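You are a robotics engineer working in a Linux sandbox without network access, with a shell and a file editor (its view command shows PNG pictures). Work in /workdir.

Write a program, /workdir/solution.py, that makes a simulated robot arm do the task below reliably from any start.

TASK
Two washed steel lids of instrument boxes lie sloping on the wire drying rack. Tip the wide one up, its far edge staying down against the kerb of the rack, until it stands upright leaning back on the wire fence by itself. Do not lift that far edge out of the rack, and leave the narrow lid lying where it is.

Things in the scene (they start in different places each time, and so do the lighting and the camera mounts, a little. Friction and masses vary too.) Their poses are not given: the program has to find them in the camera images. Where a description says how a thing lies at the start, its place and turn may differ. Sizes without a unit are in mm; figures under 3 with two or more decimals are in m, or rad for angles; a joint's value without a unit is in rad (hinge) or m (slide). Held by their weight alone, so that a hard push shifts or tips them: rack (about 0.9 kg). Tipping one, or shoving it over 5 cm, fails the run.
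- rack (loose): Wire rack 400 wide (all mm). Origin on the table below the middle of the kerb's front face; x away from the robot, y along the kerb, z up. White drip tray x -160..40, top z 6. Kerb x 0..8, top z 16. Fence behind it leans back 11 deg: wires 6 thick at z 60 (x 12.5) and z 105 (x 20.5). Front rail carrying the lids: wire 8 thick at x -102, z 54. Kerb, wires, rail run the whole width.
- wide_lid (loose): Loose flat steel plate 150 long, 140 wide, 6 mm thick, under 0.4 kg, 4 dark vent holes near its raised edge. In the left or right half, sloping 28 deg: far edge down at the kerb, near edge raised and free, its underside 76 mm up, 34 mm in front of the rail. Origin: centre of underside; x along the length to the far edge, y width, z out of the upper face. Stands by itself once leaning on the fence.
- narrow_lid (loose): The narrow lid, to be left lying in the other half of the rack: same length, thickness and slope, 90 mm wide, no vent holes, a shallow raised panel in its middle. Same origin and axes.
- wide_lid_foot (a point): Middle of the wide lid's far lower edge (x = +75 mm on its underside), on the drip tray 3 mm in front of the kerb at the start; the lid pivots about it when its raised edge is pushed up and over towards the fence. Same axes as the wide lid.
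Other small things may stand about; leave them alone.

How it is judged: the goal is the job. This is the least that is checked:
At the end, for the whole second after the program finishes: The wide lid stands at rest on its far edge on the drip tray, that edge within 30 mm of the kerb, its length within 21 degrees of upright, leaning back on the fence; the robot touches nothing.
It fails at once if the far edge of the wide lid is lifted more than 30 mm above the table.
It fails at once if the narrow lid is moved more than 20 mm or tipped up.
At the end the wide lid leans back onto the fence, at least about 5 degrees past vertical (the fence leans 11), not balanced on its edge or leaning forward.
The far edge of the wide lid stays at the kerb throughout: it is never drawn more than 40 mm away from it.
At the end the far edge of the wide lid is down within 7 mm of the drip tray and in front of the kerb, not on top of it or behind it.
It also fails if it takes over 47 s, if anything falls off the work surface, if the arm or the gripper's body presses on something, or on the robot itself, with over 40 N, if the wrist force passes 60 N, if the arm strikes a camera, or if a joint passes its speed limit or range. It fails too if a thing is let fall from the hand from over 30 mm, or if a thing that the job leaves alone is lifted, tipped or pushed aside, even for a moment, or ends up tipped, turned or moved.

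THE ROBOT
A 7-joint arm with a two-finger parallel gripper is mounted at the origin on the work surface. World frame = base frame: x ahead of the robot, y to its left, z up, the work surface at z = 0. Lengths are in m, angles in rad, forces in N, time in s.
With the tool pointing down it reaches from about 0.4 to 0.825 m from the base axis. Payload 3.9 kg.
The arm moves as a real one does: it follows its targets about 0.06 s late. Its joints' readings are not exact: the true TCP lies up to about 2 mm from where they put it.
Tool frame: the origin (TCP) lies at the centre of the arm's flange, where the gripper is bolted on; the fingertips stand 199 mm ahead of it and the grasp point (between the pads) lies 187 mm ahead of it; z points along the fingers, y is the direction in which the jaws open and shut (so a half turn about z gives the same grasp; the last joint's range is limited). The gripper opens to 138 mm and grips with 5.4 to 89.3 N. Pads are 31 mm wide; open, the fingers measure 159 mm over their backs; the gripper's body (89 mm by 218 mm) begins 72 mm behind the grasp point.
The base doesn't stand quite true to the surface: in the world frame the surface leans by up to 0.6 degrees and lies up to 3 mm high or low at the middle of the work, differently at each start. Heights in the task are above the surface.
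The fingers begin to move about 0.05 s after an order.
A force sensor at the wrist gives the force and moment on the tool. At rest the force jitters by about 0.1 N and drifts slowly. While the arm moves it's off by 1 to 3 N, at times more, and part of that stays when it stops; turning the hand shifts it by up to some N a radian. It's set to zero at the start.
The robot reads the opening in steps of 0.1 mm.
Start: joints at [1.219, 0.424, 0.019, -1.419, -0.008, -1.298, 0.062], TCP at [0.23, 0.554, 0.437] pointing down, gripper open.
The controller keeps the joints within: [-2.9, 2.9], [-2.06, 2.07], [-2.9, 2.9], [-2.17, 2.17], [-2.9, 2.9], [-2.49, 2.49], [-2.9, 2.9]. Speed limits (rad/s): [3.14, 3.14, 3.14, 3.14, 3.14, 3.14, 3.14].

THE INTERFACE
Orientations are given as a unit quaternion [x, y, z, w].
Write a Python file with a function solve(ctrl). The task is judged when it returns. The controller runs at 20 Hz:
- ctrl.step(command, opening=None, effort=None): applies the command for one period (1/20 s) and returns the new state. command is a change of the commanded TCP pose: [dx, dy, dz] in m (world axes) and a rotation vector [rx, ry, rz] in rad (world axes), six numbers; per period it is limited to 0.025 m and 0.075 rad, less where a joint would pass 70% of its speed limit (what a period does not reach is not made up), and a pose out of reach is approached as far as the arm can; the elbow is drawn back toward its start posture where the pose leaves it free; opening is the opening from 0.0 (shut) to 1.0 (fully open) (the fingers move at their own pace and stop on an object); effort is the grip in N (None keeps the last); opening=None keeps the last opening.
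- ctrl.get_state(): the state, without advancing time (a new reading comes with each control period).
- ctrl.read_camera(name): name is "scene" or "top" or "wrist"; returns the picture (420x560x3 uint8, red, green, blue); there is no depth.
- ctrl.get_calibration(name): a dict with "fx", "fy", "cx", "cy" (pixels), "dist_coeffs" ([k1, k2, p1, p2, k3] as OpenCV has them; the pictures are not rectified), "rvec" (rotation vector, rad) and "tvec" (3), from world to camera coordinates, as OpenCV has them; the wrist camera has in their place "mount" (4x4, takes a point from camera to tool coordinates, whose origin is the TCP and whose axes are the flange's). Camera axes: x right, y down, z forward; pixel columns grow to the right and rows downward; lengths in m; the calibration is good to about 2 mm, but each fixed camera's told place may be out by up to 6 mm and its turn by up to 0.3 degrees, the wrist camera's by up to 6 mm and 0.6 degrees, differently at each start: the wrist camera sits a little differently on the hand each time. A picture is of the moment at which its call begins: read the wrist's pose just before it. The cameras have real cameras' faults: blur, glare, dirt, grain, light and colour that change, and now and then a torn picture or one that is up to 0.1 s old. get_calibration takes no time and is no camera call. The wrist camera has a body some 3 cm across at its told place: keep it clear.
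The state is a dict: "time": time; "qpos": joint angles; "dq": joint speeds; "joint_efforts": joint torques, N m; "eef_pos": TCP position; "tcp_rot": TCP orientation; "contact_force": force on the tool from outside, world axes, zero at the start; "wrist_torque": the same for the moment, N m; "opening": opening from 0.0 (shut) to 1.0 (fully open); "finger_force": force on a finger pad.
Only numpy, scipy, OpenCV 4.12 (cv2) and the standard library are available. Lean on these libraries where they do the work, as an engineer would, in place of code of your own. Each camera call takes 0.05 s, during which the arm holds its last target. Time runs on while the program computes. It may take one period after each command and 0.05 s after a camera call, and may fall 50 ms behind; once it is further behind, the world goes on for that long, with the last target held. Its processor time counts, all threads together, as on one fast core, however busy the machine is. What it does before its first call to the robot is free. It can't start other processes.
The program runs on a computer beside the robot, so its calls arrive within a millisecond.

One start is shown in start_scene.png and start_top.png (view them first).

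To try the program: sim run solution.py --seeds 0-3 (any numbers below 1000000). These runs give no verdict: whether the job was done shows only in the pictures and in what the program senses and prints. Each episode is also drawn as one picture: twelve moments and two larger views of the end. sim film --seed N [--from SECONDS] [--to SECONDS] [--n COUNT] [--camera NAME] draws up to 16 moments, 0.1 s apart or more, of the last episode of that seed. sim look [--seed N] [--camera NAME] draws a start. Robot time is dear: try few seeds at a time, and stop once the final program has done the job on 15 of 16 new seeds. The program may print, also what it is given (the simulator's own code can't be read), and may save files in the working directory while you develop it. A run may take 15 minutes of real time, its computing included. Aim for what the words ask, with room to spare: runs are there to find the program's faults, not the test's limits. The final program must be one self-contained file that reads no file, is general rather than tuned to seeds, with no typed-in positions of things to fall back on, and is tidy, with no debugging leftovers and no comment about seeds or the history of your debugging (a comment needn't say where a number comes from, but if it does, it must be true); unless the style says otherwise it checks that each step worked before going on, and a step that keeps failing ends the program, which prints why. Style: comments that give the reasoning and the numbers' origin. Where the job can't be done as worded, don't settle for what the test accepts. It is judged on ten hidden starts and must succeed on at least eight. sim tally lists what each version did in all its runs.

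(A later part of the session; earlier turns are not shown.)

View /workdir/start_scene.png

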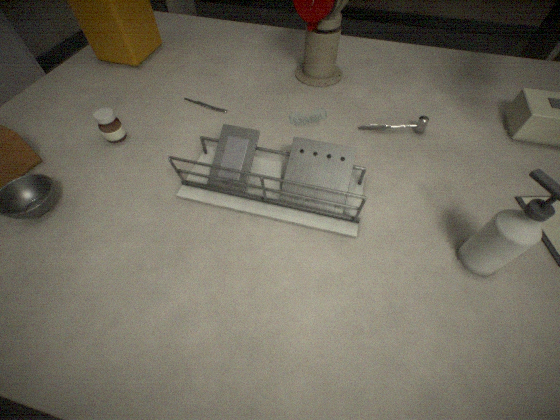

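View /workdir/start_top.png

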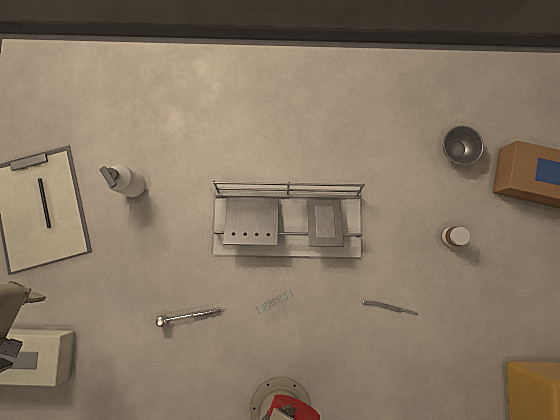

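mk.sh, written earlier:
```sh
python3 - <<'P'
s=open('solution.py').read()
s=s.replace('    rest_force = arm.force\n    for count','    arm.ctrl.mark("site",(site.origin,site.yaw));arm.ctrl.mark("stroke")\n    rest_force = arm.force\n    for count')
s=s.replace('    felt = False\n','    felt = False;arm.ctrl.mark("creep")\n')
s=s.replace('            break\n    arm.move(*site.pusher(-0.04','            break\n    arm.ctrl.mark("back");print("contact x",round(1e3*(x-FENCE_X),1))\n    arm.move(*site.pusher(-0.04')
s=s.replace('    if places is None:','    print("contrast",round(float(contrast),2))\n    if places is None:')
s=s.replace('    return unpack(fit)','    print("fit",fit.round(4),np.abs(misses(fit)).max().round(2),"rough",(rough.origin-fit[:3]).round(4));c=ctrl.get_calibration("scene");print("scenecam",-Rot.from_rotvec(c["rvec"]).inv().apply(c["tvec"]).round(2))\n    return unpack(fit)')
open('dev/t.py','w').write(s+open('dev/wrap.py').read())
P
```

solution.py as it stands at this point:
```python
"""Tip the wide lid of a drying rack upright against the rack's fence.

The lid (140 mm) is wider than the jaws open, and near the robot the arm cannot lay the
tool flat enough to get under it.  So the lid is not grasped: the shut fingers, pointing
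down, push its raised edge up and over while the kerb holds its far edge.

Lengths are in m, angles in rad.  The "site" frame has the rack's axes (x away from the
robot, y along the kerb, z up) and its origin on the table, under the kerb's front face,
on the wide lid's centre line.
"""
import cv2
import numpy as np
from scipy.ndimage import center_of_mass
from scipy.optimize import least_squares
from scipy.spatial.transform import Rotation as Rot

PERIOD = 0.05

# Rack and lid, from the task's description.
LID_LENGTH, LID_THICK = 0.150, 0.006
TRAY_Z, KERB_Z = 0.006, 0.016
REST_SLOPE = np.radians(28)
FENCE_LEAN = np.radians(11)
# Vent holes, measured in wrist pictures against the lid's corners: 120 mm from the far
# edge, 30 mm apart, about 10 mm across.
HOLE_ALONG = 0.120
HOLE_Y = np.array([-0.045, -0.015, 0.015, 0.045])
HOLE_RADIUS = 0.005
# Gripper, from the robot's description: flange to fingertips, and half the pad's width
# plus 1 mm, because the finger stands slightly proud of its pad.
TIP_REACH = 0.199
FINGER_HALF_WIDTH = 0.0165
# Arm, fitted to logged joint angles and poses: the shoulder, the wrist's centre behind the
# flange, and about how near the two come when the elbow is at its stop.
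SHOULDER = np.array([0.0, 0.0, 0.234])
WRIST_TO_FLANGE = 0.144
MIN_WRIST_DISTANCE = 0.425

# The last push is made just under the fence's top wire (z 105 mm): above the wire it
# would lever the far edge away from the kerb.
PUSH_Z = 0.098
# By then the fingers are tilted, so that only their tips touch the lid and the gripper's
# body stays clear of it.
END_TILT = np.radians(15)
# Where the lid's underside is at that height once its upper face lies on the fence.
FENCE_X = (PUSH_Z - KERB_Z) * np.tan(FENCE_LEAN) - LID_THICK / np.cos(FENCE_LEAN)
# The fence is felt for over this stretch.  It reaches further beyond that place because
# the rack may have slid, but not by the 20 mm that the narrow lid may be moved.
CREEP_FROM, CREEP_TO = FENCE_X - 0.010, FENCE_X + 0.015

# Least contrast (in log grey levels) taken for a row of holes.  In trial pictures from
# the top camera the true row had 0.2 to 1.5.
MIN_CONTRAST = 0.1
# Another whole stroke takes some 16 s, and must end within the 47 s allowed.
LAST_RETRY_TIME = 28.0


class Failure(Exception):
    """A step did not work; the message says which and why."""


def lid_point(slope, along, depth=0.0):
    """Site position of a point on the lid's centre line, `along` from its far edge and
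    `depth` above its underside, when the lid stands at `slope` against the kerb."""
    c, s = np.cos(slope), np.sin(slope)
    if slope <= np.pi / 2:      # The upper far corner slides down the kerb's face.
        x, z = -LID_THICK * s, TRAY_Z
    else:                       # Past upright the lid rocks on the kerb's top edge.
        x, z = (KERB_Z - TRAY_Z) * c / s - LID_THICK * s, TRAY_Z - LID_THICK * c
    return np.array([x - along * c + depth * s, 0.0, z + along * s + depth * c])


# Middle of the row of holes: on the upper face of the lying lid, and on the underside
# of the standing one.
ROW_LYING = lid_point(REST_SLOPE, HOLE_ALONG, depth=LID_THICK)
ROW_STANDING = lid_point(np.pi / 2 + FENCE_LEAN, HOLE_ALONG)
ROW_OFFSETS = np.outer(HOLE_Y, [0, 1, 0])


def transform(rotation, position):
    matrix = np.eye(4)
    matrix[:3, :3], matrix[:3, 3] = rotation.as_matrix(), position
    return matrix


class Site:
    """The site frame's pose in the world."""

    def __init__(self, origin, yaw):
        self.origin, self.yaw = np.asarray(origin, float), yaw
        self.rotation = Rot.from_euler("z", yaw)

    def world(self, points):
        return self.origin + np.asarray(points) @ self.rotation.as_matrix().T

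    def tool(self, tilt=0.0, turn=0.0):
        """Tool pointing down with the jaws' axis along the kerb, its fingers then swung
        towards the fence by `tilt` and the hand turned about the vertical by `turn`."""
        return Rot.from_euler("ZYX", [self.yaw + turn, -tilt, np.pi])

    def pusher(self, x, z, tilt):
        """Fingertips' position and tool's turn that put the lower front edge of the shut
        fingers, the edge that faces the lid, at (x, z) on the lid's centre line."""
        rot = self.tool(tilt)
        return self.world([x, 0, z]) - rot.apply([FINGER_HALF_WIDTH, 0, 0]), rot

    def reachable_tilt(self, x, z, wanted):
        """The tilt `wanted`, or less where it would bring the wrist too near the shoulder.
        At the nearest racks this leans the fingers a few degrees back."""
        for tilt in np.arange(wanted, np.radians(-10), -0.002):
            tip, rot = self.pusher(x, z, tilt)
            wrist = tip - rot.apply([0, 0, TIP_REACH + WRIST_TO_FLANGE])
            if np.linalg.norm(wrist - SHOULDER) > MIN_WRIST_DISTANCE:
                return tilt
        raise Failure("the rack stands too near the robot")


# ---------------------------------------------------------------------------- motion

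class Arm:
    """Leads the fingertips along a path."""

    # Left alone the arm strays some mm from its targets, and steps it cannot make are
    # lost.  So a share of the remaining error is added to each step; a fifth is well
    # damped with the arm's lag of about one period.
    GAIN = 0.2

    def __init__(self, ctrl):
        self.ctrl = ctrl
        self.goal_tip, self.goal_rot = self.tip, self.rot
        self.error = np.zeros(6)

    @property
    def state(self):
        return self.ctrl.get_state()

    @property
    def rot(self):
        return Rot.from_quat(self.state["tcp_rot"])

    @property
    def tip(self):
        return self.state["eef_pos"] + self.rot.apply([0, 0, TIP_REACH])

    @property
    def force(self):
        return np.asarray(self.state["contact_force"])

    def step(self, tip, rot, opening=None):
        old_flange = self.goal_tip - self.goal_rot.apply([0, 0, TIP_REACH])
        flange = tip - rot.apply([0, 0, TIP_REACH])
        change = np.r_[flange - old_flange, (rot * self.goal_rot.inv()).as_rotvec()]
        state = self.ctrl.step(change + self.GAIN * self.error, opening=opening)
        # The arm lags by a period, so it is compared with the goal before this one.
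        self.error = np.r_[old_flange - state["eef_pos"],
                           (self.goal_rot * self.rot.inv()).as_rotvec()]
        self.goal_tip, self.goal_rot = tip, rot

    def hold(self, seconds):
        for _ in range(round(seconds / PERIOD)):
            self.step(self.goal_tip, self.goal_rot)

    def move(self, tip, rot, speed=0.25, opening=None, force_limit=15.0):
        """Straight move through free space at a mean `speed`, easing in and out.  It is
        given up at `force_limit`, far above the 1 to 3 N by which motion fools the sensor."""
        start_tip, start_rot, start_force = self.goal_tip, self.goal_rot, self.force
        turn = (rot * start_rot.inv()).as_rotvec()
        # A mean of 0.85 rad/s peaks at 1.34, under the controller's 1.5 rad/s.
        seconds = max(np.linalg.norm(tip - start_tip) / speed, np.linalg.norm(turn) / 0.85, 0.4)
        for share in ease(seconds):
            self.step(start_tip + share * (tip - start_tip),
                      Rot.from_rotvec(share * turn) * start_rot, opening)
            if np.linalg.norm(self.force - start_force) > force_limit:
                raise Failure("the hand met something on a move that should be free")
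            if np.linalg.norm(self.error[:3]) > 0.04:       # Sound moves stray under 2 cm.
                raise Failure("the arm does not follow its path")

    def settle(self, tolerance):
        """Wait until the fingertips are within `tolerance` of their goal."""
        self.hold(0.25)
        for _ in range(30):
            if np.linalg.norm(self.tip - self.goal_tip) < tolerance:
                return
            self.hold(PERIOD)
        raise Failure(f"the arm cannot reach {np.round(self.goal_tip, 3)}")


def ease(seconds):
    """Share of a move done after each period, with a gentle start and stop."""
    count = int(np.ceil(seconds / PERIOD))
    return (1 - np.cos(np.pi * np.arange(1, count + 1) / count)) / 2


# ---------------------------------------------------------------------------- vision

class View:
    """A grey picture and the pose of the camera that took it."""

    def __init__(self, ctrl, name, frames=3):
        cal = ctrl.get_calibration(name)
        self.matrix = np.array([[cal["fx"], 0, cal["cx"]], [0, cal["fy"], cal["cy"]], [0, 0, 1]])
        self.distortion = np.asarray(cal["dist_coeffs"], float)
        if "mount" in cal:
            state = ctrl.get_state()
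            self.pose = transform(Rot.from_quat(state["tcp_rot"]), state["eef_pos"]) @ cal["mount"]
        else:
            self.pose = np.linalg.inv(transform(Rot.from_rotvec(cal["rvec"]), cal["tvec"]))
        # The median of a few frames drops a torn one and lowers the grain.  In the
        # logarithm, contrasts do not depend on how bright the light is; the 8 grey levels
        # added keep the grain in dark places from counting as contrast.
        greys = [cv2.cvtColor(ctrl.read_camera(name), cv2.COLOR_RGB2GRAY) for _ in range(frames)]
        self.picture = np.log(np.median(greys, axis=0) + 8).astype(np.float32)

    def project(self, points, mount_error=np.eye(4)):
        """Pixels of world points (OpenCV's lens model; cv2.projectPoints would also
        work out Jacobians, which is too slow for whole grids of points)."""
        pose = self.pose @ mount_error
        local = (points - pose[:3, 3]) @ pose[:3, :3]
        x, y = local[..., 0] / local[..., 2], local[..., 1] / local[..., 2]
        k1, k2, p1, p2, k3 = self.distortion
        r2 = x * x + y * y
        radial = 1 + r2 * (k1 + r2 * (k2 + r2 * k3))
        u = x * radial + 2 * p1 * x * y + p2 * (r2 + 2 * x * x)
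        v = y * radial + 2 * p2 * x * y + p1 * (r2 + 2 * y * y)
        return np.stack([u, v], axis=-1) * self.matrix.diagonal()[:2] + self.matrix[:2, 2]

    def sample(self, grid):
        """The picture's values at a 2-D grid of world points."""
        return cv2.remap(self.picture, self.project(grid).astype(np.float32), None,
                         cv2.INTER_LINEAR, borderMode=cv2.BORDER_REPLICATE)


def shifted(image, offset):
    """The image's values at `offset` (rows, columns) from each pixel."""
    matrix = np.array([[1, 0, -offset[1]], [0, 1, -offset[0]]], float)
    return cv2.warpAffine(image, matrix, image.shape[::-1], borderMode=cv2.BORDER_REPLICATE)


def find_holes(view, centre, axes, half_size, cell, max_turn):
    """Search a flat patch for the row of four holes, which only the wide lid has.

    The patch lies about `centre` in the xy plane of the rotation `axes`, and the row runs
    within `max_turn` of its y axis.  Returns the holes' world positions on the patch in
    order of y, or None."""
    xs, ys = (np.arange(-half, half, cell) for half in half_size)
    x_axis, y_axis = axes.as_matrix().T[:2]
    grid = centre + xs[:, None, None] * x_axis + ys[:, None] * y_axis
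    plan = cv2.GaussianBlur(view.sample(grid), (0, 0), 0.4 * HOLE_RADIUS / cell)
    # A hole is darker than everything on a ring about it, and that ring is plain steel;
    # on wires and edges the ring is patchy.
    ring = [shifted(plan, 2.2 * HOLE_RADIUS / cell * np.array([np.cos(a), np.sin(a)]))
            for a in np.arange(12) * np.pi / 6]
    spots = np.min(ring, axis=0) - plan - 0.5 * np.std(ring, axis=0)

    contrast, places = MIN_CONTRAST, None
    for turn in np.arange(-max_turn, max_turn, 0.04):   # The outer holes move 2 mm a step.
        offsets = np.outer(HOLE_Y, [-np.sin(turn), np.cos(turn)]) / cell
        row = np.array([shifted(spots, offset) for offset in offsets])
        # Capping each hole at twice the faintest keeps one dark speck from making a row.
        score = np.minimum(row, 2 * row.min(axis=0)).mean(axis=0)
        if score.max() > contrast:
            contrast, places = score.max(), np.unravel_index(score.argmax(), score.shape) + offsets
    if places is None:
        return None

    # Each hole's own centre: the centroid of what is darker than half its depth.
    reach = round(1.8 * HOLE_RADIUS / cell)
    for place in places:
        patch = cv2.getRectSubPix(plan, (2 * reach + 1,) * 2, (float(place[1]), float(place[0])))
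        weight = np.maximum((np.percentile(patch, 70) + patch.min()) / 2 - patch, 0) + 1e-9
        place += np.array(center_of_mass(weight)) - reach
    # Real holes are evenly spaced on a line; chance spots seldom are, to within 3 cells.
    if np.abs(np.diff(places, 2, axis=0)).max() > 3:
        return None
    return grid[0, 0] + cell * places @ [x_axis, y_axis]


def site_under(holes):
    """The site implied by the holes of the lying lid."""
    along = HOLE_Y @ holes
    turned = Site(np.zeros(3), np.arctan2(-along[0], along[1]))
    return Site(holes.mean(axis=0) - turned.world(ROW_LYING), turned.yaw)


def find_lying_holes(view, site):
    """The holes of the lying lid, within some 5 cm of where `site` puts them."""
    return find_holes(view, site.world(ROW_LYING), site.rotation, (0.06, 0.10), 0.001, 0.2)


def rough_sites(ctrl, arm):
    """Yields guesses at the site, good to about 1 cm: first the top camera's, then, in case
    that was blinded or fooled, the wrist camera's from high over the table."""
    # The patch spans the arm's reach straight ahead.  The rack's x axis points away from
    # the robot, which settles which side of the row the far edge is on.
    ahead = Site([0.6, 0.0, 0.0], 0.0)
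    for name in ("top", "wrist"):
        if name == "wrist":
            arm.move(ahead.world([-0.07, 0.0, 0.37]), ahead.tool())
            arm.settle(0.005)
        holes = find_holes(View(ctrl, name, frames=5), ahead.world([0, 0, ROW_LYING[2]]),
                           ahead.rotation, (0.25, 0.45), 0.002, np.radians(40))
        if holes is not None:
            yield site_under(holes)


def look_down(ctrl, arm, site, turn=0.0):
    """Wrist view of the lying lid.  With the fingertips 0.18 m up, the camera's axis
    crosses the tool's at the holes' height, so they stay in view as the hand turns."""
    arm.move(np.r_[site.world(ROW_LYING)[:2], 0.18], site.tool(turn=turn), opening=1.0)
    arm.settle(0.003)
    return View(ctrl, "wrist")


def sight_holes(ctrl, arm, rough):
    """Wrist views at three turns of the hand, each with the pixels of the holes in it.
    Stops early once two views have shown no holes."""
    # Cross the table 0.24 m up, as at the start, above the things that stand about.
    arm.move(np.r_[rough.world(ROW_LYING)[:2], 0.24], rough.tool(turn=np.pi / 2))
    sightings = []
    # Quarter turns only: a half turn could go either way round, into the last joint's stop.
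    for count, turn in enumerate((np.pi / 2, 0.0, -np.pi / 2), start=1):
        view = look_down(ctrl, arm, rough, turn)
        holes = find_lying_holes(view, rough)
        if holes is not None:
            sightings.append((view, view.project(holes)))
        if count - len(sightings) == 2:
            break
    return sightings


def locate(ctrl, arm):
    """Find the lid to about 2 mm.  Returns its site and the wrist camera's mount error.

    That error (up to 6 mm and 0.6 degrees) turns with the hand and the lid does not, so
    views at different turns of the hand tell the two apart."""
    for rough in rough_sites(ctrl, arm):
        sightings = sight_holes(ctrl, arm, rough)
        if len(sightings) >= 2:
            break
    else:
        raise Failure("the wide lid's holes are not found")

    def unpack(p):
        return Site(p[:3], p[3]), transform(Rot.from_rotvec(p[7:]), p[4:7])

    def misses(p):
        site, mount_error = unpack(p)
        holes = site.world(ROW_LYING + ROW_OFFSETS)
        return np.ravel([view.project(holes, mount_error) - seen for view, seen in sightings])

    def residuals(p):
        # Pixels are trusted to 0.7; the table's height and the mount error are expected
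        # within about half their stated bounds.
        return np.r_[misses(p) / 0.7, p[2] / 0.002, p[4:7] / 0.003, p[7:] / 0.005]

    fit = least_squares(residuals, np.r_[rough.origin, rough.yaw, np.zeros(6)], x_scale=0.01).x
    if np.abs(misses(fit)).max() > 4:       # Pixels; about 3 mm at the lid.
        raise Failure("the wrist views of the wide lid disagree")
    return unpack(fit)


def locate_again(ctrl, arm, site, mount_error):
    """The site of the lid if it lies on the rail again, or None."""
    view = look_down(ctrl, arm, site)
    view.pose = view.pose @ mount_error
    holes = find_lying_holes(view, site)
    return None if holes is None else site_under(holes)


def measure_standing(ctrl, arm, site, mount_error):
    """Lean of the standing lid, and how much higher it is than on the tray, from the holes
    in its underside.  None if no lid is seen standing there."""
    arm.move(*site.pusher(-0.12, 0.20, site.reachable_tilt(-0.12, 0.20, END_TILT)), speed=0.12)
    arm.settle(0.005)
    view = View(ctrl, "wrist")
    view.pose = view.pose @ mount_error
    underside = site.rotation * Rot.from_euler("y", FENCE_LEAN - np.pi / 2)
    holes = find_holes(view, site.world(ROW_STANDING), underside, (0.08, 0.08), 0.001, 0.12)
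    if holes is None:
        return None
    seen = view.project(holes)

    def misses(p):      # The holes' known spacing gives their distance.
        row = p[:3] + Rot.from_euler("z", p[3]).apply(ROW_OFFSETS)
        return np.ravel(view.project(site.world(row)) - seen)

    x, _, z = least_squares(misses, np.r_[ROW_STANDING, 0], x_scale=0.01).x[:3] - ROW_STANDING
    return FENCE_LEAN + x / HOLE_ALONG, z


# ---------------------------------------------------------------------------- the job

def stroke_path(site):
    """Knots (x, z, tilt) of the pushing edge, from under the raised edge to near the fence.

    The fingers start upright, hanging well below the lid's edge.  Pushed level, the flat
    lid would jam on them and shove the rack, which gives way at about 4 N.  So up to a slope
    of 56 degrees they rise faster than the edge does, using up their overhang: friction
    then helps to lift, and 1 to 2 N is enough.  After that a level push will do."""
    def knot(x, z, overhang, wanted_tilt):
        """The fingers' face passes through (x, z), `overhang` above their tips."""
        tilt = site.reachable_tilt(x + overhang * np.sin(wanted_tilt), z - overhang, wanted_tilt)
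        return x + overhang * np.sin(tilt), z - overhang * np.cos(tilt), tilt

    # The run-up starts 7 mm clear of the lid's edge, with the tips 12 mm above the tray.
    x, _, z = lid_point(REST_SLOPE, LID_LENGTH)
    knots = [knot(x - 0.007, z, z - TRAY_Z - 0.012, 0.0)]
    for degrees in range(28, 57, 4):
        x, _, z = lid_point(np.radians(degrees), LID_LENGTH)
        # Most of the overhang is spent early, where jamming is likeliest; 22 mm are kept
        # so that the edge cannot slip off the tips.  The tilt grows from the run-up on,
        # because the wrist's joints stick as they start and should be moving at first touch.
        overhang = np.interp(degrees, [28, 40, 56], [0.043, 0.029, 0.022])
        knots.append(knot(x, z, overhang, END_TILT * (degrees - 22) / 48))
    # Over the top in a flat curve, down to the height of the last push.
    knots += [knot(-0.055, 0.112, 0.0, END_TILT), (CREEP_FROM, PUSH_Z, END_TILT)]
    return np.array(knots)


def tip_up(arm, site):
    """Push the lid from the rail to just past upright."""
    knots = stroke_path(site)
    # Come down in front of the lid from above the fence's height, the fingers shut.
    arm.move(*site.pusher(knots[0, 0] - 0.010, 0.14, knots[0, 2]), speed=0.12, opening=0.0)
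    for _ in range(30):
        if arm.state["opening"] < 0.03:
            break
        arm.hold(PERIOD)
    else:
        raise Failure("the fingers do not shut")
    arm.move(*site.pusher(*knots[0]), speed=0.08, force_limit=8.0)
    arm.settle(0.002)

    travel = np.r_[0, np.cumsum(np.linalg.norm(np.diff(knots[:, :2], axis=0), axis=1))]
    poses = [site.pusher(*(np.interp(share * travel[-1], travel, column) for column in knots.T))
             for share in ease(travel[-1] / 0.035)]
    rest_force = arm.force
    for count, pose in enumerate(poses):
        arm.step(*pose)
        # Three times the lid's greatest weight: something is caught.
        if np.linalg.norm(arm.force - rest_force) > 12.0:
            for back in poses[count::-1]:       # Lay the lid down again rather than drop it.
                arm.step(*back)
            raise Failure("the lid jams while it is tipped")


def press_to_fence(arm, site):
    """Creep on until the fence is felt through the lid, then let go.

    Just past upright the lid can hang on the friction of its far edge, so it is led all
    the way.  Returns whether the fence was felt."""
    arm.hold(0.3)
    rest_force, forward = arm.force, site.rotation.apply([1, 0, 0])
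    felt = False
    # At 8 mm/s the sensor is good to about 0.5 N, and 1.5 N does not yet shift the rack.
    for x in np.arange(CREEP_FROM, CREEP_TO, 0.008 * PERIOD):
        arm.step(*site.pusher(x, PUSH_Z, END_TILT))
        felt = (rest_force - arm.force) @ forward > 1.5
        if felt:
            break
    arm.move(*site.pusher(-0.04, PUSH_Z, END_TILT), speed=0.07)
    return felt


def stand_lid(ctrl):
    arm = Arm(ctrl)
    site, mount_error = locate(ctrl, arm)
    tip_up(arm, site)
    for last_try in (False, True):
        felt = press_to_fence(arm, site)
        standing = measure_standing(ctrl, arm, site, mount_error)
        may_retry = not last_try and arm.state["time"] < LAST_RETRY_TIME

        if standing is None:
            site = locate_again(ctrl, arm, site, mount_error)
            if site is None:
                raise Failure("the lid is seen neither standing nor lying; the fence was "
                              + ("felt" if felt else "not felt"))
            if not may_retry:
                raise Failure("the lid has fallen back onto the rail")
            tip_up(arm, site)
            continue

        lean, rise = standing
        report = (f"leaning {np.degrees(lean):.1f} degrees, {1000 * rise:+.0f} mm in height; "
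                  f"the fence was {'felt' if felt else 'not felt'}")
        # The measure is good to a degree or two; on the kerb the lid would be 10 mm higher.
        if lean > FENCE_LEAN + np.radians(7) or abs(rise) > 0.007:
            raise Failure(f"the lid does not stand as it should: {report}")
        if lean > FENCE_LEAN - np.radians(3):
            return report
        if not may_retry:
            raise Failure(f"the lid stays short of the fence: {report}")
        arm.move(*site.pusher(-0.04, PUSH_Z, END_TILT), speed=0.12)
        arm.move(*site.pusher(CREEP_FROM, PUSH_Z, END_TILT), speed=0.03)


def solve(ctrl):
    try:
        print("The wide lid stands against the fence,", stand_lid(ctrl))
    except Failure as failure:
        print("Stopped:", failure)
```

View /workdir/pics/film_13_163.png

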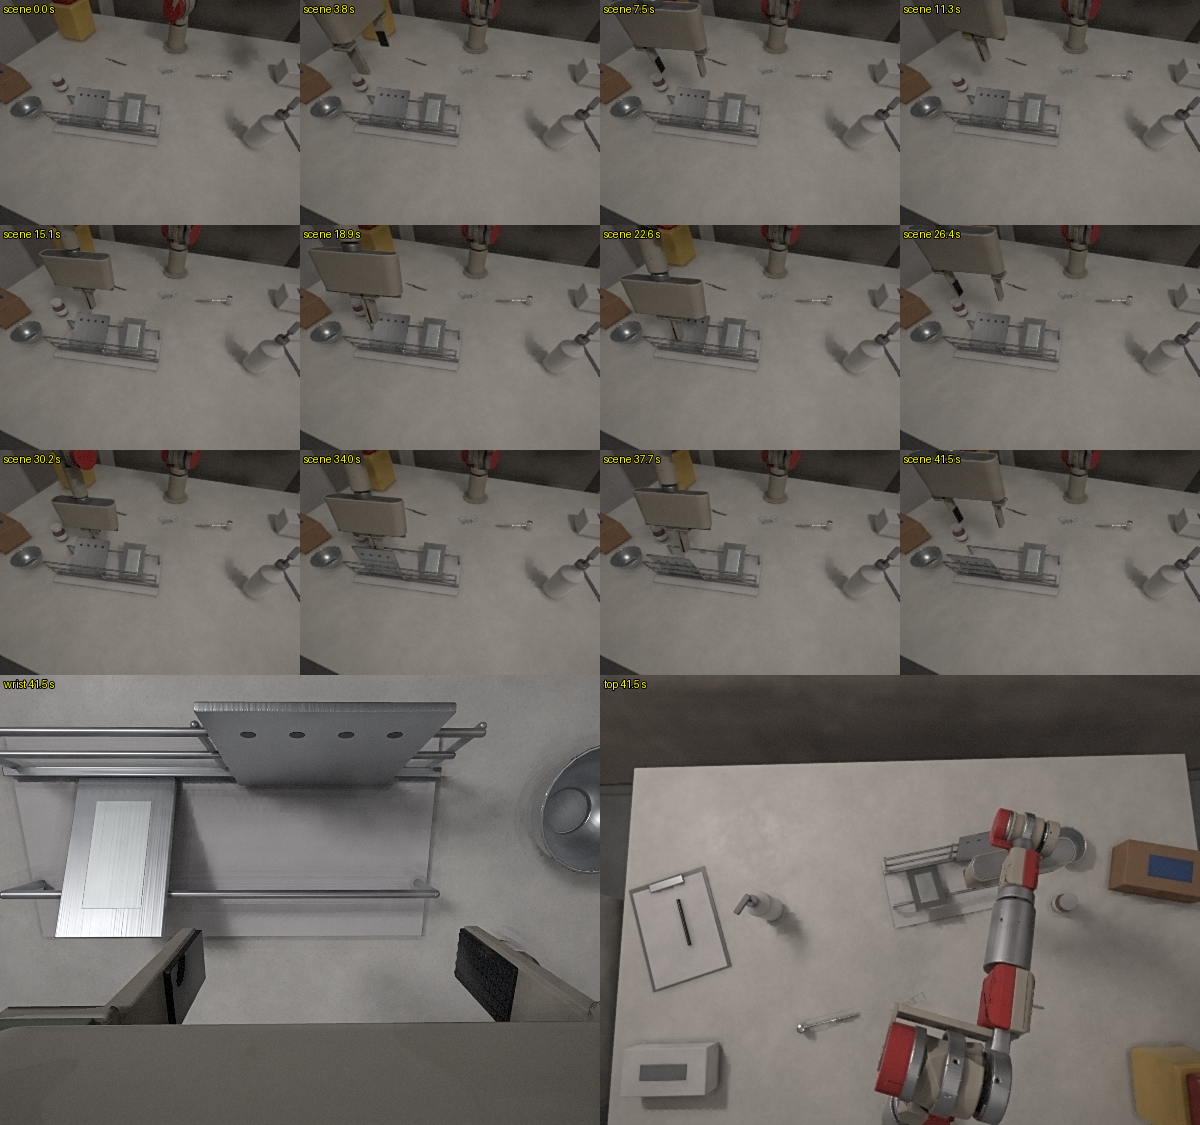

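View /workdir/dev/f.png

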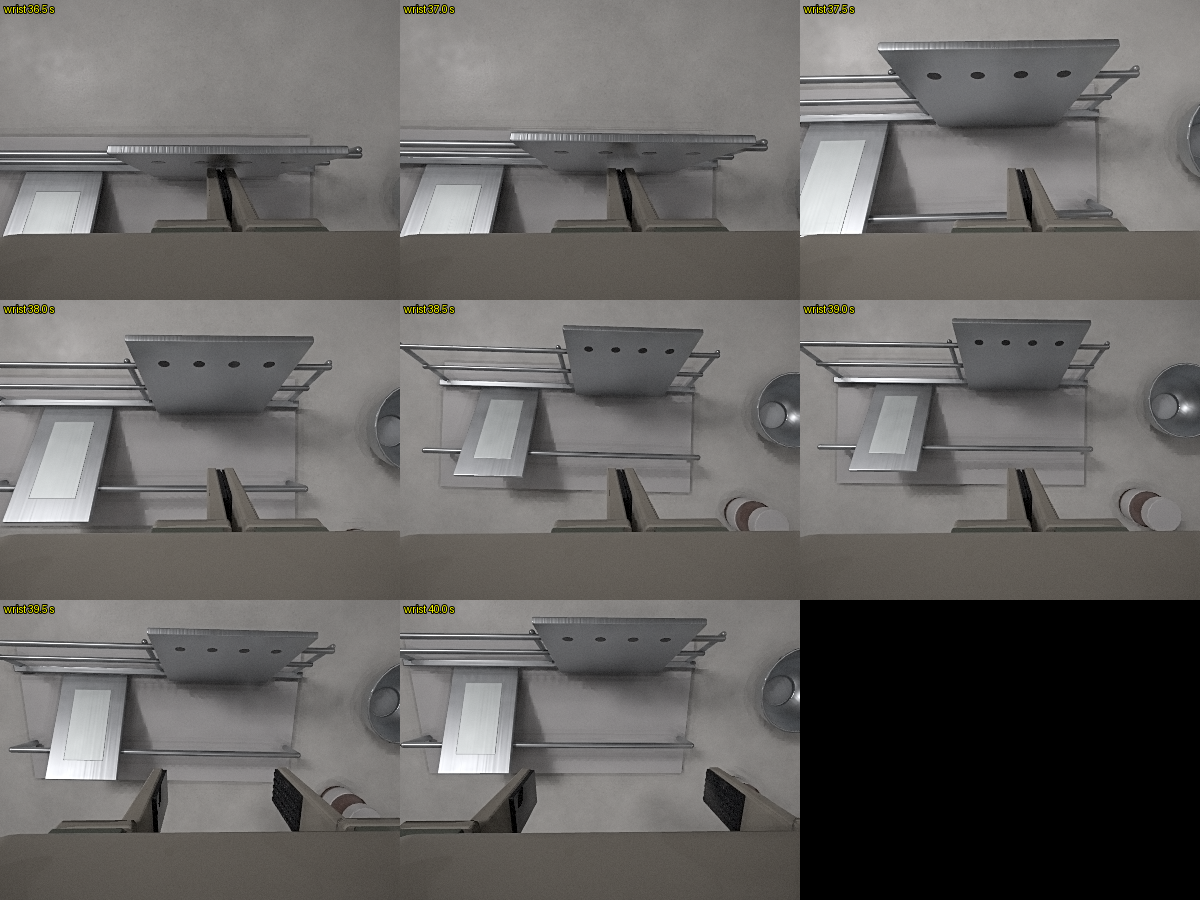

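```bash
cd /workdir; sh dev/mk.sh; sim run dev/t.py --seeds 163; t=$(ls -t dev/logs | head -1); python3 - <<E
import pickle,cv2,numpy as np
log,pics,marks,cal=pickle.load(open('dev/logs/$t','rb'))
print([(n,round(s['time'],2)) for n,s,_ in pics])
cv2.imwrite('dev/z.png',np.vstack([cv2.resize(p[2][:150,120:480,::-1],None,fx=3,fy=3,interpolation=cv2.INTER_CUBIC) for p in pics[14:17]]))
E
```

View /workdir/dev/z.png

```text
seed 163: ran (25.27 s, 0.07 s of it while the program computed)
  peaks (forces smoothed over 0.04 s; joint_speed as a share of its limit): {'wrist_N': 5.42, 'joint_speed': 0.4}
  printed:
    contrast 0.78
    contrast 0.63
    contrast 0.79
    contrast 0.77
    fit [ 6.908e-01 -1.963e-01 -5.000e-04  1.698e-01  1.000e-04 -7.000e-04
     -1.700e-03  6.000e-04 -9.000e-04 -7.000e-04] 1.37 rough [0.0018 0.0048 0.0005]
    scenecam [0.92 0.14 0.51]
    contact x 4.8
    contrast 0.72
    The wide lid stands against the fence, leaning 12.1 degrees, -1 mm in height; the fence was felt
    log 9567
seed 163 drawn, picture: /workdir/pics/film_14_163.png
1 run
[('top', 0.0), ('top', 0.05), ('top', 0.1), ('top', 0.15), ('top', 0.2), ('wrist', 4.57), ('wrist', 4.62), ('wrist', 4.67), ('wrist', 7.22), ('wrist', 7.27), ('wrist', 7.32), ('wrist', 9.72), ('wrist', 9.77), ('wrist', 9.82), ('wrist', 23.82), ('wrist', 23.87), ('wrist', 23.92)]
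```

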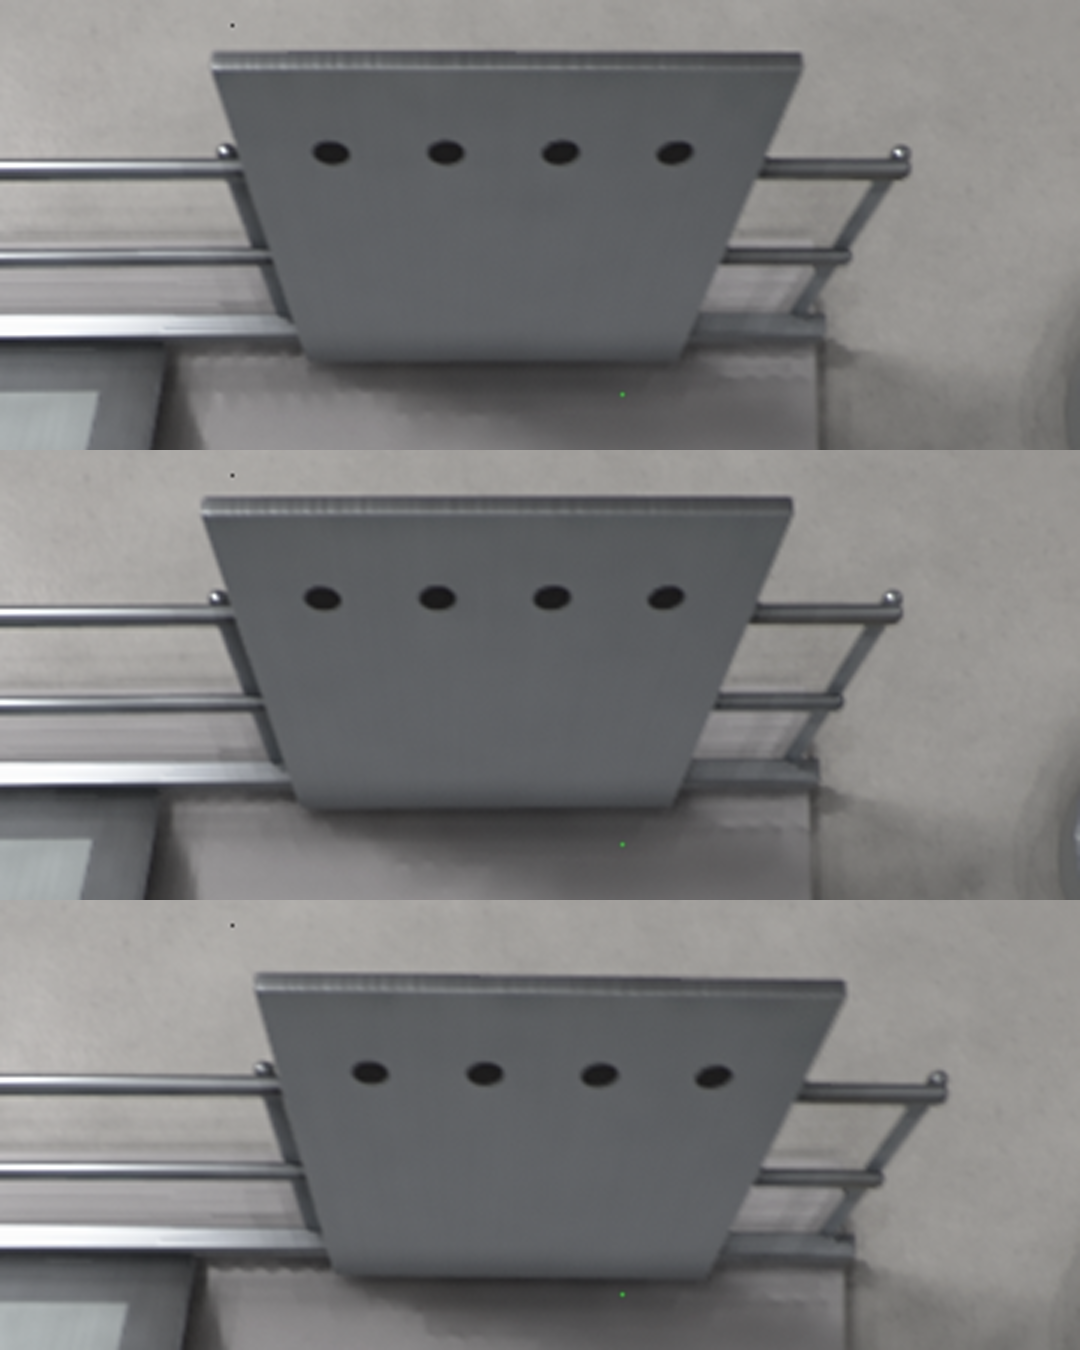

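```bash
cd /workdir; python3 - <<'E'
import pickle,numpy as np
from scipy.spatial.transform import Rotation as Rot
np.set_printoptions(precision=1,suppress=True,linewidth=170,floatmode='fixed')
log,pics,marks,cal=pickle.load(open('dev/logs/9567.pkl','rb'));m={n:(i,v) for n,i,v in marks}
o,yaw=m['site'][1];S=Rot.from_euler('z',-yaw)
def P(s):return 1e3*S.apply(s['eef_pos']+Rot.from_quat(s['tcp_rot']).apply([.0165,0,.199])-o)
for s in log[m['back'][0]-2:]:print('%.2f'%s['time'],P(s),100*s['dq'])
print()
for s in log[76:100]+log[125:145]:print('%.2f'%s['time'],P(s),100*s['dq'])
print([float(P(s)[1].round(1)) for s in log[m['stroke'][0]-40:m['back'][0]:2]])
for t in('9567','9057','0265','8653','4783','5846','9542'):
    log,pics,marks,cal=pickle.load(open(f'dev/logs/{t}.pkl','rb'));w=[s for n,s,_ in pics if n=='wrist'];w=w[-12:]
    print(t,[float(np.linalg.norm(P(w[i+2])-P(w[i])).round(1)) for i in range(0,12,3)])
E
```

```text
21.52 [13.0 -0.4 97.9] [ 0.3  0.9  0.0  1.8 -0.4 -2.0  0.8]
21.57 [13.1 -0.4 97.9] [ 0.4  0.8 -0.2  1.6 -0.6 -2.1  0.9]
21.62 [13.2 -0.4 97.8] [ 0.2 -0.3 -0.3 -0.5  0.2  0.6 -0.2]
21.67 [13.1 -0.4 97.9] [ 0.0  0.3 -0.1 -0.1 -0.2  0.0  0.1]
21.72 [13.1 -0.4 97.9] [-0.3 -0.1  0.4 -0.3  0.0  1.0 -5.7]
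21.77 [13.1 -0.5 97.6] [ -2.0  -4.4   0.4 -13.1   3.3  17.9 -22.1]
21.82 [11.6 -0.2 96.8] [ -3.4  -8.8   0.5 -22.9   6.8  13.9  -8.1]
21.87 [ 6.4  1.7 95.6] [ -4.4 -15.4   0.4 -30.7   7.8   4.8  -7.8]
21.92 [ 0.5  3.8 95.3] [ -5.3 -18.5   0.1 -30.5   7.6   8.8  -9.1]
21.97 [-5.0  5.1 96.3] [ -4.2 -20.2  -2.9 -29.7   6.5  10.3 -11.4]
22.02 [-10.3   5.8  97.6] [ -4.5 -19.8  -3.4 -28.4   6.7  10.1 -11.8]
22.07 [-15.8   5.8  98.8] [-11.8 -17.6  -2.3 -26.7   5.5  10.3 -13.1]
22.12 [-22.3   2.9  99.4] [-14.6 -15.0  -5.5 -24.7   4.0   9.2 -12.1]
22.17 [-29.0  -0.7  99.6] [-16.4 -12.6  -3.2 -21.6   5.2   7.7 -11.3]
22.22 [-35.1  -4.2  99.6] [-16.9  -9.9  -1.6 -18.1   4.6   6.7  -9.6]
22.27 [-40.3  -7.8  99.3] [-17.2  -7.2  -0.2 -13.9   3.4   5.1  -7.7]
22.32 [-45.1 -11.8  99.0] [  2.1  -4.6 -18.6 -10.3   0.3   3.7  -6.6]
22.37 [-48.7 -14.0  98.9] [-0.4 -2.3 -5.6 -5.1 -7.5  1.7  3.2]
22.42 [-49.2 -14.5  98.8] [ 4.9 -0.1  3.6 -0.4 -9.3  1.9 -4.9]
22.47 [-46.7 -10.4  99.0] [ 6.2 -2.7  9.2 -1.5 16.2  0.7 -2.6]
22.52 [-43.0  -3.1 100.1] [ 4.2 -7.5 19.8 -4.2  5.9 -0.3 14.2]
22.57 [-39.2   5.7 102.4] [  1.4 -12.9  29.2  -4.3   2.3 -10.1 -10.5]
22.62 [-38.0  13.2 105.7] [ 16.8 -18.9   3.6  -7.9  -2.9 -18.5 -10.7]
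22.67 [-39.0  19.9 110.4] [  0.1 -22.3  -2.0  -8.2  -0.5 -14.6  -9.5]
22.72 [-44.5  16.8 115.9] [-15.7 -24.8 -10.6  -7.9  -2.5 -16.2  -5.0]
22.77 [-52.3  10.6 122.0] [-17.1 -27.2 -12.3  -9.1   0.4 -19.8  -7.9]
22.82 [-60.7   4.7 128.4] [-18.8 -28.6 -10.2  -8.9  -0.0 -21.1  -8.3]
22.87 [-69.1  -0.8 135.3] [-20.3 -29.7  -8.3  -8.9   0.9 -22.7  -9.1]
22.92 [-77.5  -5.7 142.4] [-22.6 -30.9  -5.7  -8.6   3.7 -23.8  -9.3]
22.97 [-86.0 -10.4 149.6] [ -6.9 -31.1 -19.9  -8.9   1.4 -24.1 -11.3]
23.02 [-94.2 -12.9 156.9] [ -6.8 -31.0 -13.1  -7.5   0.8 -24.1  -7.4]
23.07 [-100.2  -13.7  164.0] [ -3.7 -28.9  -1.5  -5.2  13.1 -20.9 -24.7]
23.12 [-102.4   -9.2  170.9] [ -0.5 -27.4   3.1  -5.1  25.8 -25.0 -15.9]
23.17 [-103.6   -2.8  177.1] [  1.8 -24.1   5.9  -4.6  14.4 -20.4 -21.3]
23.22 [-104.2    3.1  182.6] [ -0.9 -21.6  15.1  -2.7   1.9 -19.5 -11.5]
23.27 [-104.9    8.1  187.4] [  7.9 -19.7   2.1  -3.3   2.2 -19.5 -10.0]
23.32 [-105.9   12.8  191.7] [ -0.6 -16.4   5.2  -1.1  15.7 -16.9 -21.8]
23.37 [-108.3   12.9  195.2] [-10.0 -11.5  -6.5   0.2   0.4 -12.8  -6.5]
23.42 [-113.0    8.3  197.7] [-11.6  -7.5 -11.2  -0.4  -1.2  -8.4  -2.4]
23.47 [-117.4    3.4  199.1] [-12.6  -3.5  -8.3  -0.1   0.1  -3.9  -0.4]
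23.52 [-120.9   -1.5  199.5] [-14.0  -0.0  -5.3  -0.3   0.2  -0.9   0.0]
23.57 [-124.0   -6.3  199.3] [  2.7   2.0 -21.9   0.3  -3.6   2.6  -0.1]
23.62 [-127.3   -9.8  199.3] [  1.3  -1.7 -13.3  -0.1  -1.9  -0.7   6.8]
23.67 [-128.8  -12.5  199.6] [  3.6   1.6   0.3   0.5 -24.9   1.7   0.8]
23.72 [-128.1  -10.7  199.2] [  6.9  -1.0   2.1  -1.9  12.3  -1.1 -13.7]
23.77 [-124.9   -6.2  199.5] [ 7.0  0.0 13.1  1.0 -5.6  2.8 17.6]
23.82 [-121.2   -1.1  199.4] [ 7.1  0.0 14.6 -1.5  2.3 -1.4  3.7]

4.17 [-103.6   21.4  179.1] [-5.0 -1.0  4.6 -7.8 -0.1  6.6  0.2]
4.22 [-103.9   21.1  178.7] [-4.8 -1.2  4.4 -1.9 -2.3  6.2  3.5]
4.27 [-103.3   20.0  178.0] [-4.8  1.3  5.4 -4.0 -2.9  9.8  3.5]
4.32 [-103.1   19.4  177.0] [-4.6 -0.5  5.1 -2.6 -3.1  3.0  3.1]
4.37 [-103.5   19.1  176.8] [-4.1 -0.4  4.8 -1.3 -4.1 -1.2  2.7]
4.42 [-104.0   19.0  176.3] [-4.0  0.0  5.7 -2.4 -2.9  0.6  2.5]
4.47 [-104.3   19.1  176.2] [-3.7 -2.6  5.3 -1.2 -3.2 -1.0  2.5]
4.52 [-104.4   19.0  177.3] [-3.6 -4.8  5.3  0.2 -3.5 -2.0  2.3]
4.57 [-104.5   19.0  178.7] [-2.5 -5.0  5.0  0.1 -3.6 -2.2  2.2]
4.77 [-104.4   19.7  181.3] [-1.0 -1.3  2.3 -0.1 -2.0 -1.1  4.5]
4.82 [-104.3   19.8  181.8] [-0.8 -1.4  2.1  0.4 -1.2 -1.2 13.0]
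4.87 [-104.1   20.1  181.9] [ 0.1  0.2  0.5 -0.1  0.2 -0.2 21.1]
4.92 [-103.9   20.3  181.7] [-0.0  0.0  0.1 -0.5  0.3 -0.4 33.1]
4.97 [-103.7   20.3  181.8] [ 0.2 -0.5 -0.2  0.5 -0.4 -1.0 42.1]
5.02 [-103.2   20.4  181.9] [ 3.8  0.5 -2.7 -0.2  0.1  0.2 53.0]
5.07 [-102.7   20.9  181.9] [ 5.5 -0.2 -7.0 -0.2  5.1 -0.3 62.3]
5.12 [-102.2   21.2  182.3] [  7.0  -0.2 -10.6   0.3   6.1   0.4  70.7]
5.17 [-102.0   21.4  182.5] [  7.7   0.5 -13.0  -0.3   7.8  -1.7  79.0]
5.22 [-102.1   21.6  182.5] [  8.5   2.8 -14.7  -0.2   8.5  -2.1  87.1]
5.27 [-102.2   21.6  181.5] [  9.1   5.3 -16.4   0.7   9.7  -2.3  93.5]
5.32 [-101.7   21.2  180.7] [  9.2   6.0 -17.1   4.7  10.2   0.1 100.2]
5.37 [-100.2   20.2  180.6] [ 10.3   5.5 -18.6   6.5  10.5  -0.3 106.5]
5.42 [-98.7  19.3 180.6] [ 10.9   5.9 -19.4   6.4  11.1  -0.2 111.4]
5.47 [-97.2  18.4 180.6] [ 11.6   5.6 -20.0   5.7  11.6  -1.6 115.5]
6.77 [-85.1   2.1 178.3] [-6.4  0.2 11.2 -0.0 -6.5  2.0  3.9]
6.82 [-84.6   1.9 177.8] [-6.1 -0.2 10.8  0.1 -6.2  1.6  4.2]
6.87 [-84.2   1.8 177.5] [-6.2 -1.8 10.7 -0.6 -5.6  0.9  4.6]
6.92 [-83.8   1.7 178.2] [-5.9 -5.4  9.9  0.5 -5.8  0.7  4.6]
6.97 [-83.2   1.5 179.9] [-5.7 -7.1  9.6  0.4 -6.2  0.4  4.6]
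7.02 [-82.9   1.2 181.7] [-5.5 -6.8  9.4 -0.1 -6.1 -0.0  4.6]
7.07 [-82.5   0.9 183.2] [-5.2 -6.9  9.3 -4.3 -5.8  5.7  4.4]
7.12 [-82.8   1.0 183.5] [-5.6 -4.3  9.3 -6.9 -5.4  3.1  4.6]
7.17 [-84.0   1.6 182.8] [-5.6 -3.0  9.4 -7.8 -5.1 -1.3  4.4]
7.22 [-85.6   2.5 181.8] [-5.4 -2.4  9.5 -6.3 -5.2 -3.8  4.6]
7.42 [-88.0   3.6 180.7] [-2.5 -1.0  4.8 -1.7 -2.3  0.1  5.6]
7.47 [-88.2   3.9 180.5] [-3.3 -1.1  6.0 -1.6 -3.3 -0.9 14.8]
7.52 [-88.4   3.9 180.3] [-2.5 -0.3  4.1 -0.4 -2.5  0.6 23.7]
7.57 [-88.2   3.7 180.2] [-1.0  0.1  1.8 -0.1 -1.3  0.5 32.9]
7.62 [-88.2   3.4 180.2] [ 0.2  0.1 -0.1 -0.1 -0.4 -0.1 42.5]
7.67 [-88.2   3.0 180.2] [ 0.0 -0.1 -0.2  0.1 -0.4  0.3 52.0]
7.72 [-88.2   2.6 180.2] [ 0.1  0.2 -0.0 -0.1  0.0 -0.3 61.2]
7.77 [-88.3   2.0 180.2] [ 3.4  0.6 -5.3 -0.2  1.1  0.7 68.7]
7.82 [-88.6   1.4 180.5] [ 5.1 -0.4 -8.9  0.3  5.2 -0.0 76.8]
7.87 [-88.8   0.8 181.0] [  6.4  -0.1 -11.1  -0.1   7.0   0.3  85.5]
[-0.1, 0.4, 0.7, 1.6, 1.4, 0.3, -1.0, -1.8, -2.3, -2.4, -0.4, 1.6, 2.8, 3.3, 3.2, 1.2, -1.7, -4.0, -5.9, -3.3, 1.7, 6.3, 5.8, 1.6, -2.7, -5.7, -3.1, -1.1, 0.9, 2.3, 3.3, 2.5, 0.0, -2.2, -4.0, -5.7, -2.8, -1.2, -0.3, 1.2, 2.6, 4.1, 5.2, 5.0, 2.8, 0.5, -1.4, -2.5, -3.2, -3.4, -2.4, -1.6, 0.0, 1.0, 1.2, 1.1, 0.5, -0.7, -0.2, 0.2, 1.1, 1.4, 1.3, 0.3, -0.5, -0.9, -0.8, -0.6, -0.5, -0.4, -0.4, -0.3, -0.3, -0.3, -0.2, -0.1, -0.1, -0.0, 0.0, 0.6, 0.8, 0.7, 0.7, 0.5, 0.4, 0.3, 0.2, 0.1, 0.0, -0.1, -0.1, -0.2, -0.2, -0.3, -0.3, -0.3, -0.4, -0.4]
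9567 [2.1, 2.7, 3.0, 13.5]
9057 [2.2, 2.1, 0.0, 0.0]
0265 [3.8, 1.5, 0.1, 0.3]
8653 [3.1, 1.0, 1.0, 0.0]
4783 [1.8, 2.2, 1.0, 6.0]
5846 [0.4, 3.7, 1.2, 0.0]
9542 [1.4, 1.2, 0.9, 0.0]
```

```bash
cd /workdir; python3 - <<'E'
s=open('solution.py').read()
def rep(a,b,n=1):
    global s
    assert s.count(a)==n,a
    s=s.replace(a,b)
rep('''    # Left alone the arm strays some mm from its targets, and steps it cannot make are
    # lost.  So a share of the remaining error is added to each step; a fifth is well
    # damped with the arm's lag of about one period.
    GAIN = 0.2
''','''    # Commands are increments: the arm starts some mm off its target, and steps it cannot
    # make are lost.  So a share of the remaining error is added to each step.  It is small
    # (the error fades in about a second) because the joints stick and slip, and a quicker
    # correction feeds that into a sideways sway.
    GAIN = 0.05
''')
a=s.index('    def settle');b=s.index('def ease')
s=s[:a]+'''    def settle(self):
        """Wait, for up to 1.5 s, until the fingertips keep within 3 mm of their goal.
        Sticking joints may leave a little more; 10 mm mean that it is out of reach."""
        misses = []
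        for _ in range(30):
            self.hold(PERIOD)
            misses.append(np.linalg.norm(self.tip - self.goal_tip))
            if len(misses) >= 5 and max(misses[-5:]) < 0.003:
                return
        if min(misses[-10:]) > 0.010:
            raise Failure(f"the arm cannot reach {np.round(self.goal_tip, 3)}")


'''+s[b:]
import re
s=re.sub(r'arm\.settle\(0\.\d+\)','arm.settle()',s)
a=s.index('class View');b=s.index('        local = (points')
s=s[:a]+'''class View:
    """A few grey pictures from one camera, each with the pose it was taken from."""

    def __init__(self, ctrl, name, frames=3, mount_error=np.eye(4)):
        cal = ctrl.get_calibration(name)
        self.matrix = np.array([[cal["fx"], 0, cal["cx"]], [0, cal["fy"], cal["cy"]], [0, 0, 1]])
        self.distortion = np.asarray(cal["dist_coeffs"], float)
        self.poses, self.pictures = [], []
        for _ in range(frames):
            if "mount" in cal:
                state = ctrl.get_state()
                tool = transform(Rot.from_quat(state["tcp_rot"]), state["eef_pos"])
                self.poses.append(tool @ cal["mount"] @ mount_error)
            else:
                self.poses.append(np.linalg.inv(transform(Rot.from_rotvec(cal["rvec"]), cal["tvec"])))
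            self.pictures.append(cv2.cvtColor(ctrl.read_camera(name), cv2.COLOR_RGB2GRAY))

    def project(self, points, mount_error=np.eye(4), frame=0):
        """Pixels of world points (OpenCV's lens model; cv2.projectPoints would also
        work out Jacobians, which is too slow for whole grids of points)."""
        pose = self.poses[frame] @ mount_error
'''+s[b:]
a=s.index('    def sample');b=s.index('def shifted')
s=s[:a]+'''    def sample(self, grid):
        """Log brightness at a 2-D grid of world points."""
        greys = [cv2.remap(picture, self.project(grid, frame=frame).astype(np.float32), None,
                           cv2.INTER_LINEAR, borderMode=cv2.BORDER_REPLICATE)
                 for frame, picture in enumerate(self.pictures)]
        # The median drops a torn frame and lowers the grain.  In the logarithm, contrasts
        # do not depend on how bright the light is; the 8 grey levels added keep the grain
        # in dark places from counting as contrast.
        return np.log(np.median(greys, axis=0) + 8).astype(np.float32)


'''+s[b:]
rep("def look_down(ctrl, arm, site, turn=0.0):\n    \"\"\"Wrist view of the lying lid.  With","def hover(arm, site, turn=0.0):\n    \"\"\"Hold the hand over the lying lid.  With")
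rep('''fingertips 0.18 m up, the camera's axis
    crosses the tool's at the holes' height, so they stay in view as the hand turns."""''','''fingertips 0.18 m up, the camera's axis
    crosses the tool's near the holes' height, so they stay in view as the hand turns."""''')
rep('''    arm.settle()
    return View(ctrl, "wrist")
''','''    arm.settle()
''')
rep('''        view = look_down(ctrl, arm, rough, turn)
''','''        hover(arm, rough, turn)
        view = View(ctrl, "wrist")
''')
rep('''    view = look_down(ctrl, arm, site)
    view.pose = view.pose @ mount_error
    holes = find_lying_holes(view, site)
''','''    hover(arm, site)
    holes = find_lying_holes(View(ctrl, "wrist", mount_error=mount_error), site)
''')
rep('''    view = View(ctrl, "wrist")
    view.pose = view.pose @ mount_error
''','''    view = View(ctrl, "wrist", mount_error=mount_error)
''')
rep('''# Another whole stroke takes some 16 s, and must end within the 47 s allowed.
LAST_RETRY_TIME = 28.0''','''# A whole second attempt takes up to some 19 s, and must end within the 47 s allowed.
LAST_RETRY_TIME = 27.0''')
open('solution.py','w').write(s)
E
cat > dev/sum.py <<'E'
import sys,pickle,numpy as np
from scipy.spatial.transform import Rotation as Rot
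for t in sys.argv[1:]:
    log,pics,marks,cal=pickle.load(open(f'dev/logs/{t}.pkl','rb'));m={n:(i,v) for n,i,v in marks}
    o,yaw=m['site'][1];S=Rot.from_euler('z',-yaw);f0=log[m['stroke'][0]-1]['contact_force']
    P=lambda s:1e3*S.apply(s['eef_pos']+Rot.from_quat(s['tcp_rot']).apply([.0165,0,.199])-o)
    F=S.apply([s['contact_force']-f0 for s in log]);a,b,c=m['stroke'][0],m['creep'][0],m['back'][0];X=np.array([P(s) for s in log])
    w=[s for n,s,_ in pics if n=='wrist'][-12:]
    print(t,'start',X[a].round(1),'strokeF',F[a:b,0].min().round(1),'fenceF',F[b:c+8,0].min().round(1),'sway',np.abs(X[a:c,1]).max().round(1),np.abs(X[c:,1]).max().round(1),'pic motion',[float(np.linalg.norm(P(w[i+2])-P(w[i])).round(1)) for i in range(0,12,3)])
E
sh dev/mk.sh; sim run dev/t.py --seeds 163,61,18 | tee dev/out.txt; python3 dev/sum.py $(grep -o 'log [0-9]*' dev/out.txt | cut -c5-)
```

```text
seed 163: ran (25.06 s, 0.16 s of it while the program computed)
  peaks (forces smoothed over 0.04 s; joint_speed as a share of its limit): {'wrist_N': 3.61, 'joint_speed': 0.4}
  printed:
    contrast 0.72
    contrast 0.64
    contrast 0.8
    contrast 0.78
    fit [ 6.904e-01 -1.962e-01 -5.000e-04  1.696e-01  1.000e-04 -1.000e-03
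     -1.400e-03  9.000e-04  4.000e-04  0.000e+00] 0.31 rough [0.0022 0.0048 0.0005]
    scenecam [0.92 0.14 0.51]
    contact x 4.0
    contrast 0.94
    The wide lid stands against the fence, leaning 11.5 degrees, -2 mm in height; the fence was felt
    log 9567
seed 61: ran (23.42 s, 0.28 s of it while the program computed)
  peaks (forces smoothed over 0.04 s; joint_speed as a share of its limit): {'wrist_N': 3.38, 'joint_speed': 0.42}
  printed:
    contrast 1.33
    contrast 0.85
    contrast 0.54
    contrast 0.86
    fit [ 5.290e-01  5.930e-02 -8.000e-04  1.092e-01  1.500e-03 -2.400e-03
     -2.500e-03  1.600e-03  1.400e-03 -1.000e-04] 0.44 rough [ 0.0021 -0.0001  0.0008]
    scenecam [0.9  0.12 0.54]
    contact x 4.4
    contrast 0.87
    The wide lid stands against the fence, leaning 11.2 degrees, -1 mm in height; the fence was felt
    log 4783
seed 18: ran (22.77 s, 0.12 s of it while the program computed)
  peaks (forces smoothed over 0.04 s; joint_speed as a share of its limit): {'wrist_N': 3.51, 'joint_speed': 0.4}
  printed:
    contrast 0.6
    contrast 0.6
    contrast 0.69
    contrast 0.63
    fit [ 7.056e-01  1.406e-01  2.000e-03 -2.700e-01 -1.200e-03 -4.500e-03
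      3.500e-03  4.400e-03 -7.000e-04 -2.000e-04] 0.48 rough [ 0.0018  0.0054 -0.002 ]
    scenecam [0.91 0.14 0.51]
    contact x 2.8
    contrast 0.98
    The wide lid stands against the fence, leaning 11.2 degrees, +3 mm in height; the fence was felt
    log 3686
seed 18 drawn, picture: /workdir/pics/film_17_18.png
seed 61 drawn, picture: /workdir/pics/film_17_61.png
seed 163 drawn, picture: /workdir/pics/film_17_163.png
3 run
9567 start [-142.9   -0.3   17.7] strokeF -3.1 fenceF -2.7 sway 3.5 9.7 pic motion [0.3, 0.6, 0.5, 1.0]
4783 start [-148.1   -0.4   18. ] strokeF -3.7 fenceF -3.3 sway 1.2 4.9 pic motion [1.1, 0.3, 0.9, 0.6]
3686 start [-142.6   -0.4   17.6] strokeF -1.5 fenceF -2.1 sway 5.2 7.9 pic motion [0.9, 0.7, 1.1, 0.7]
```

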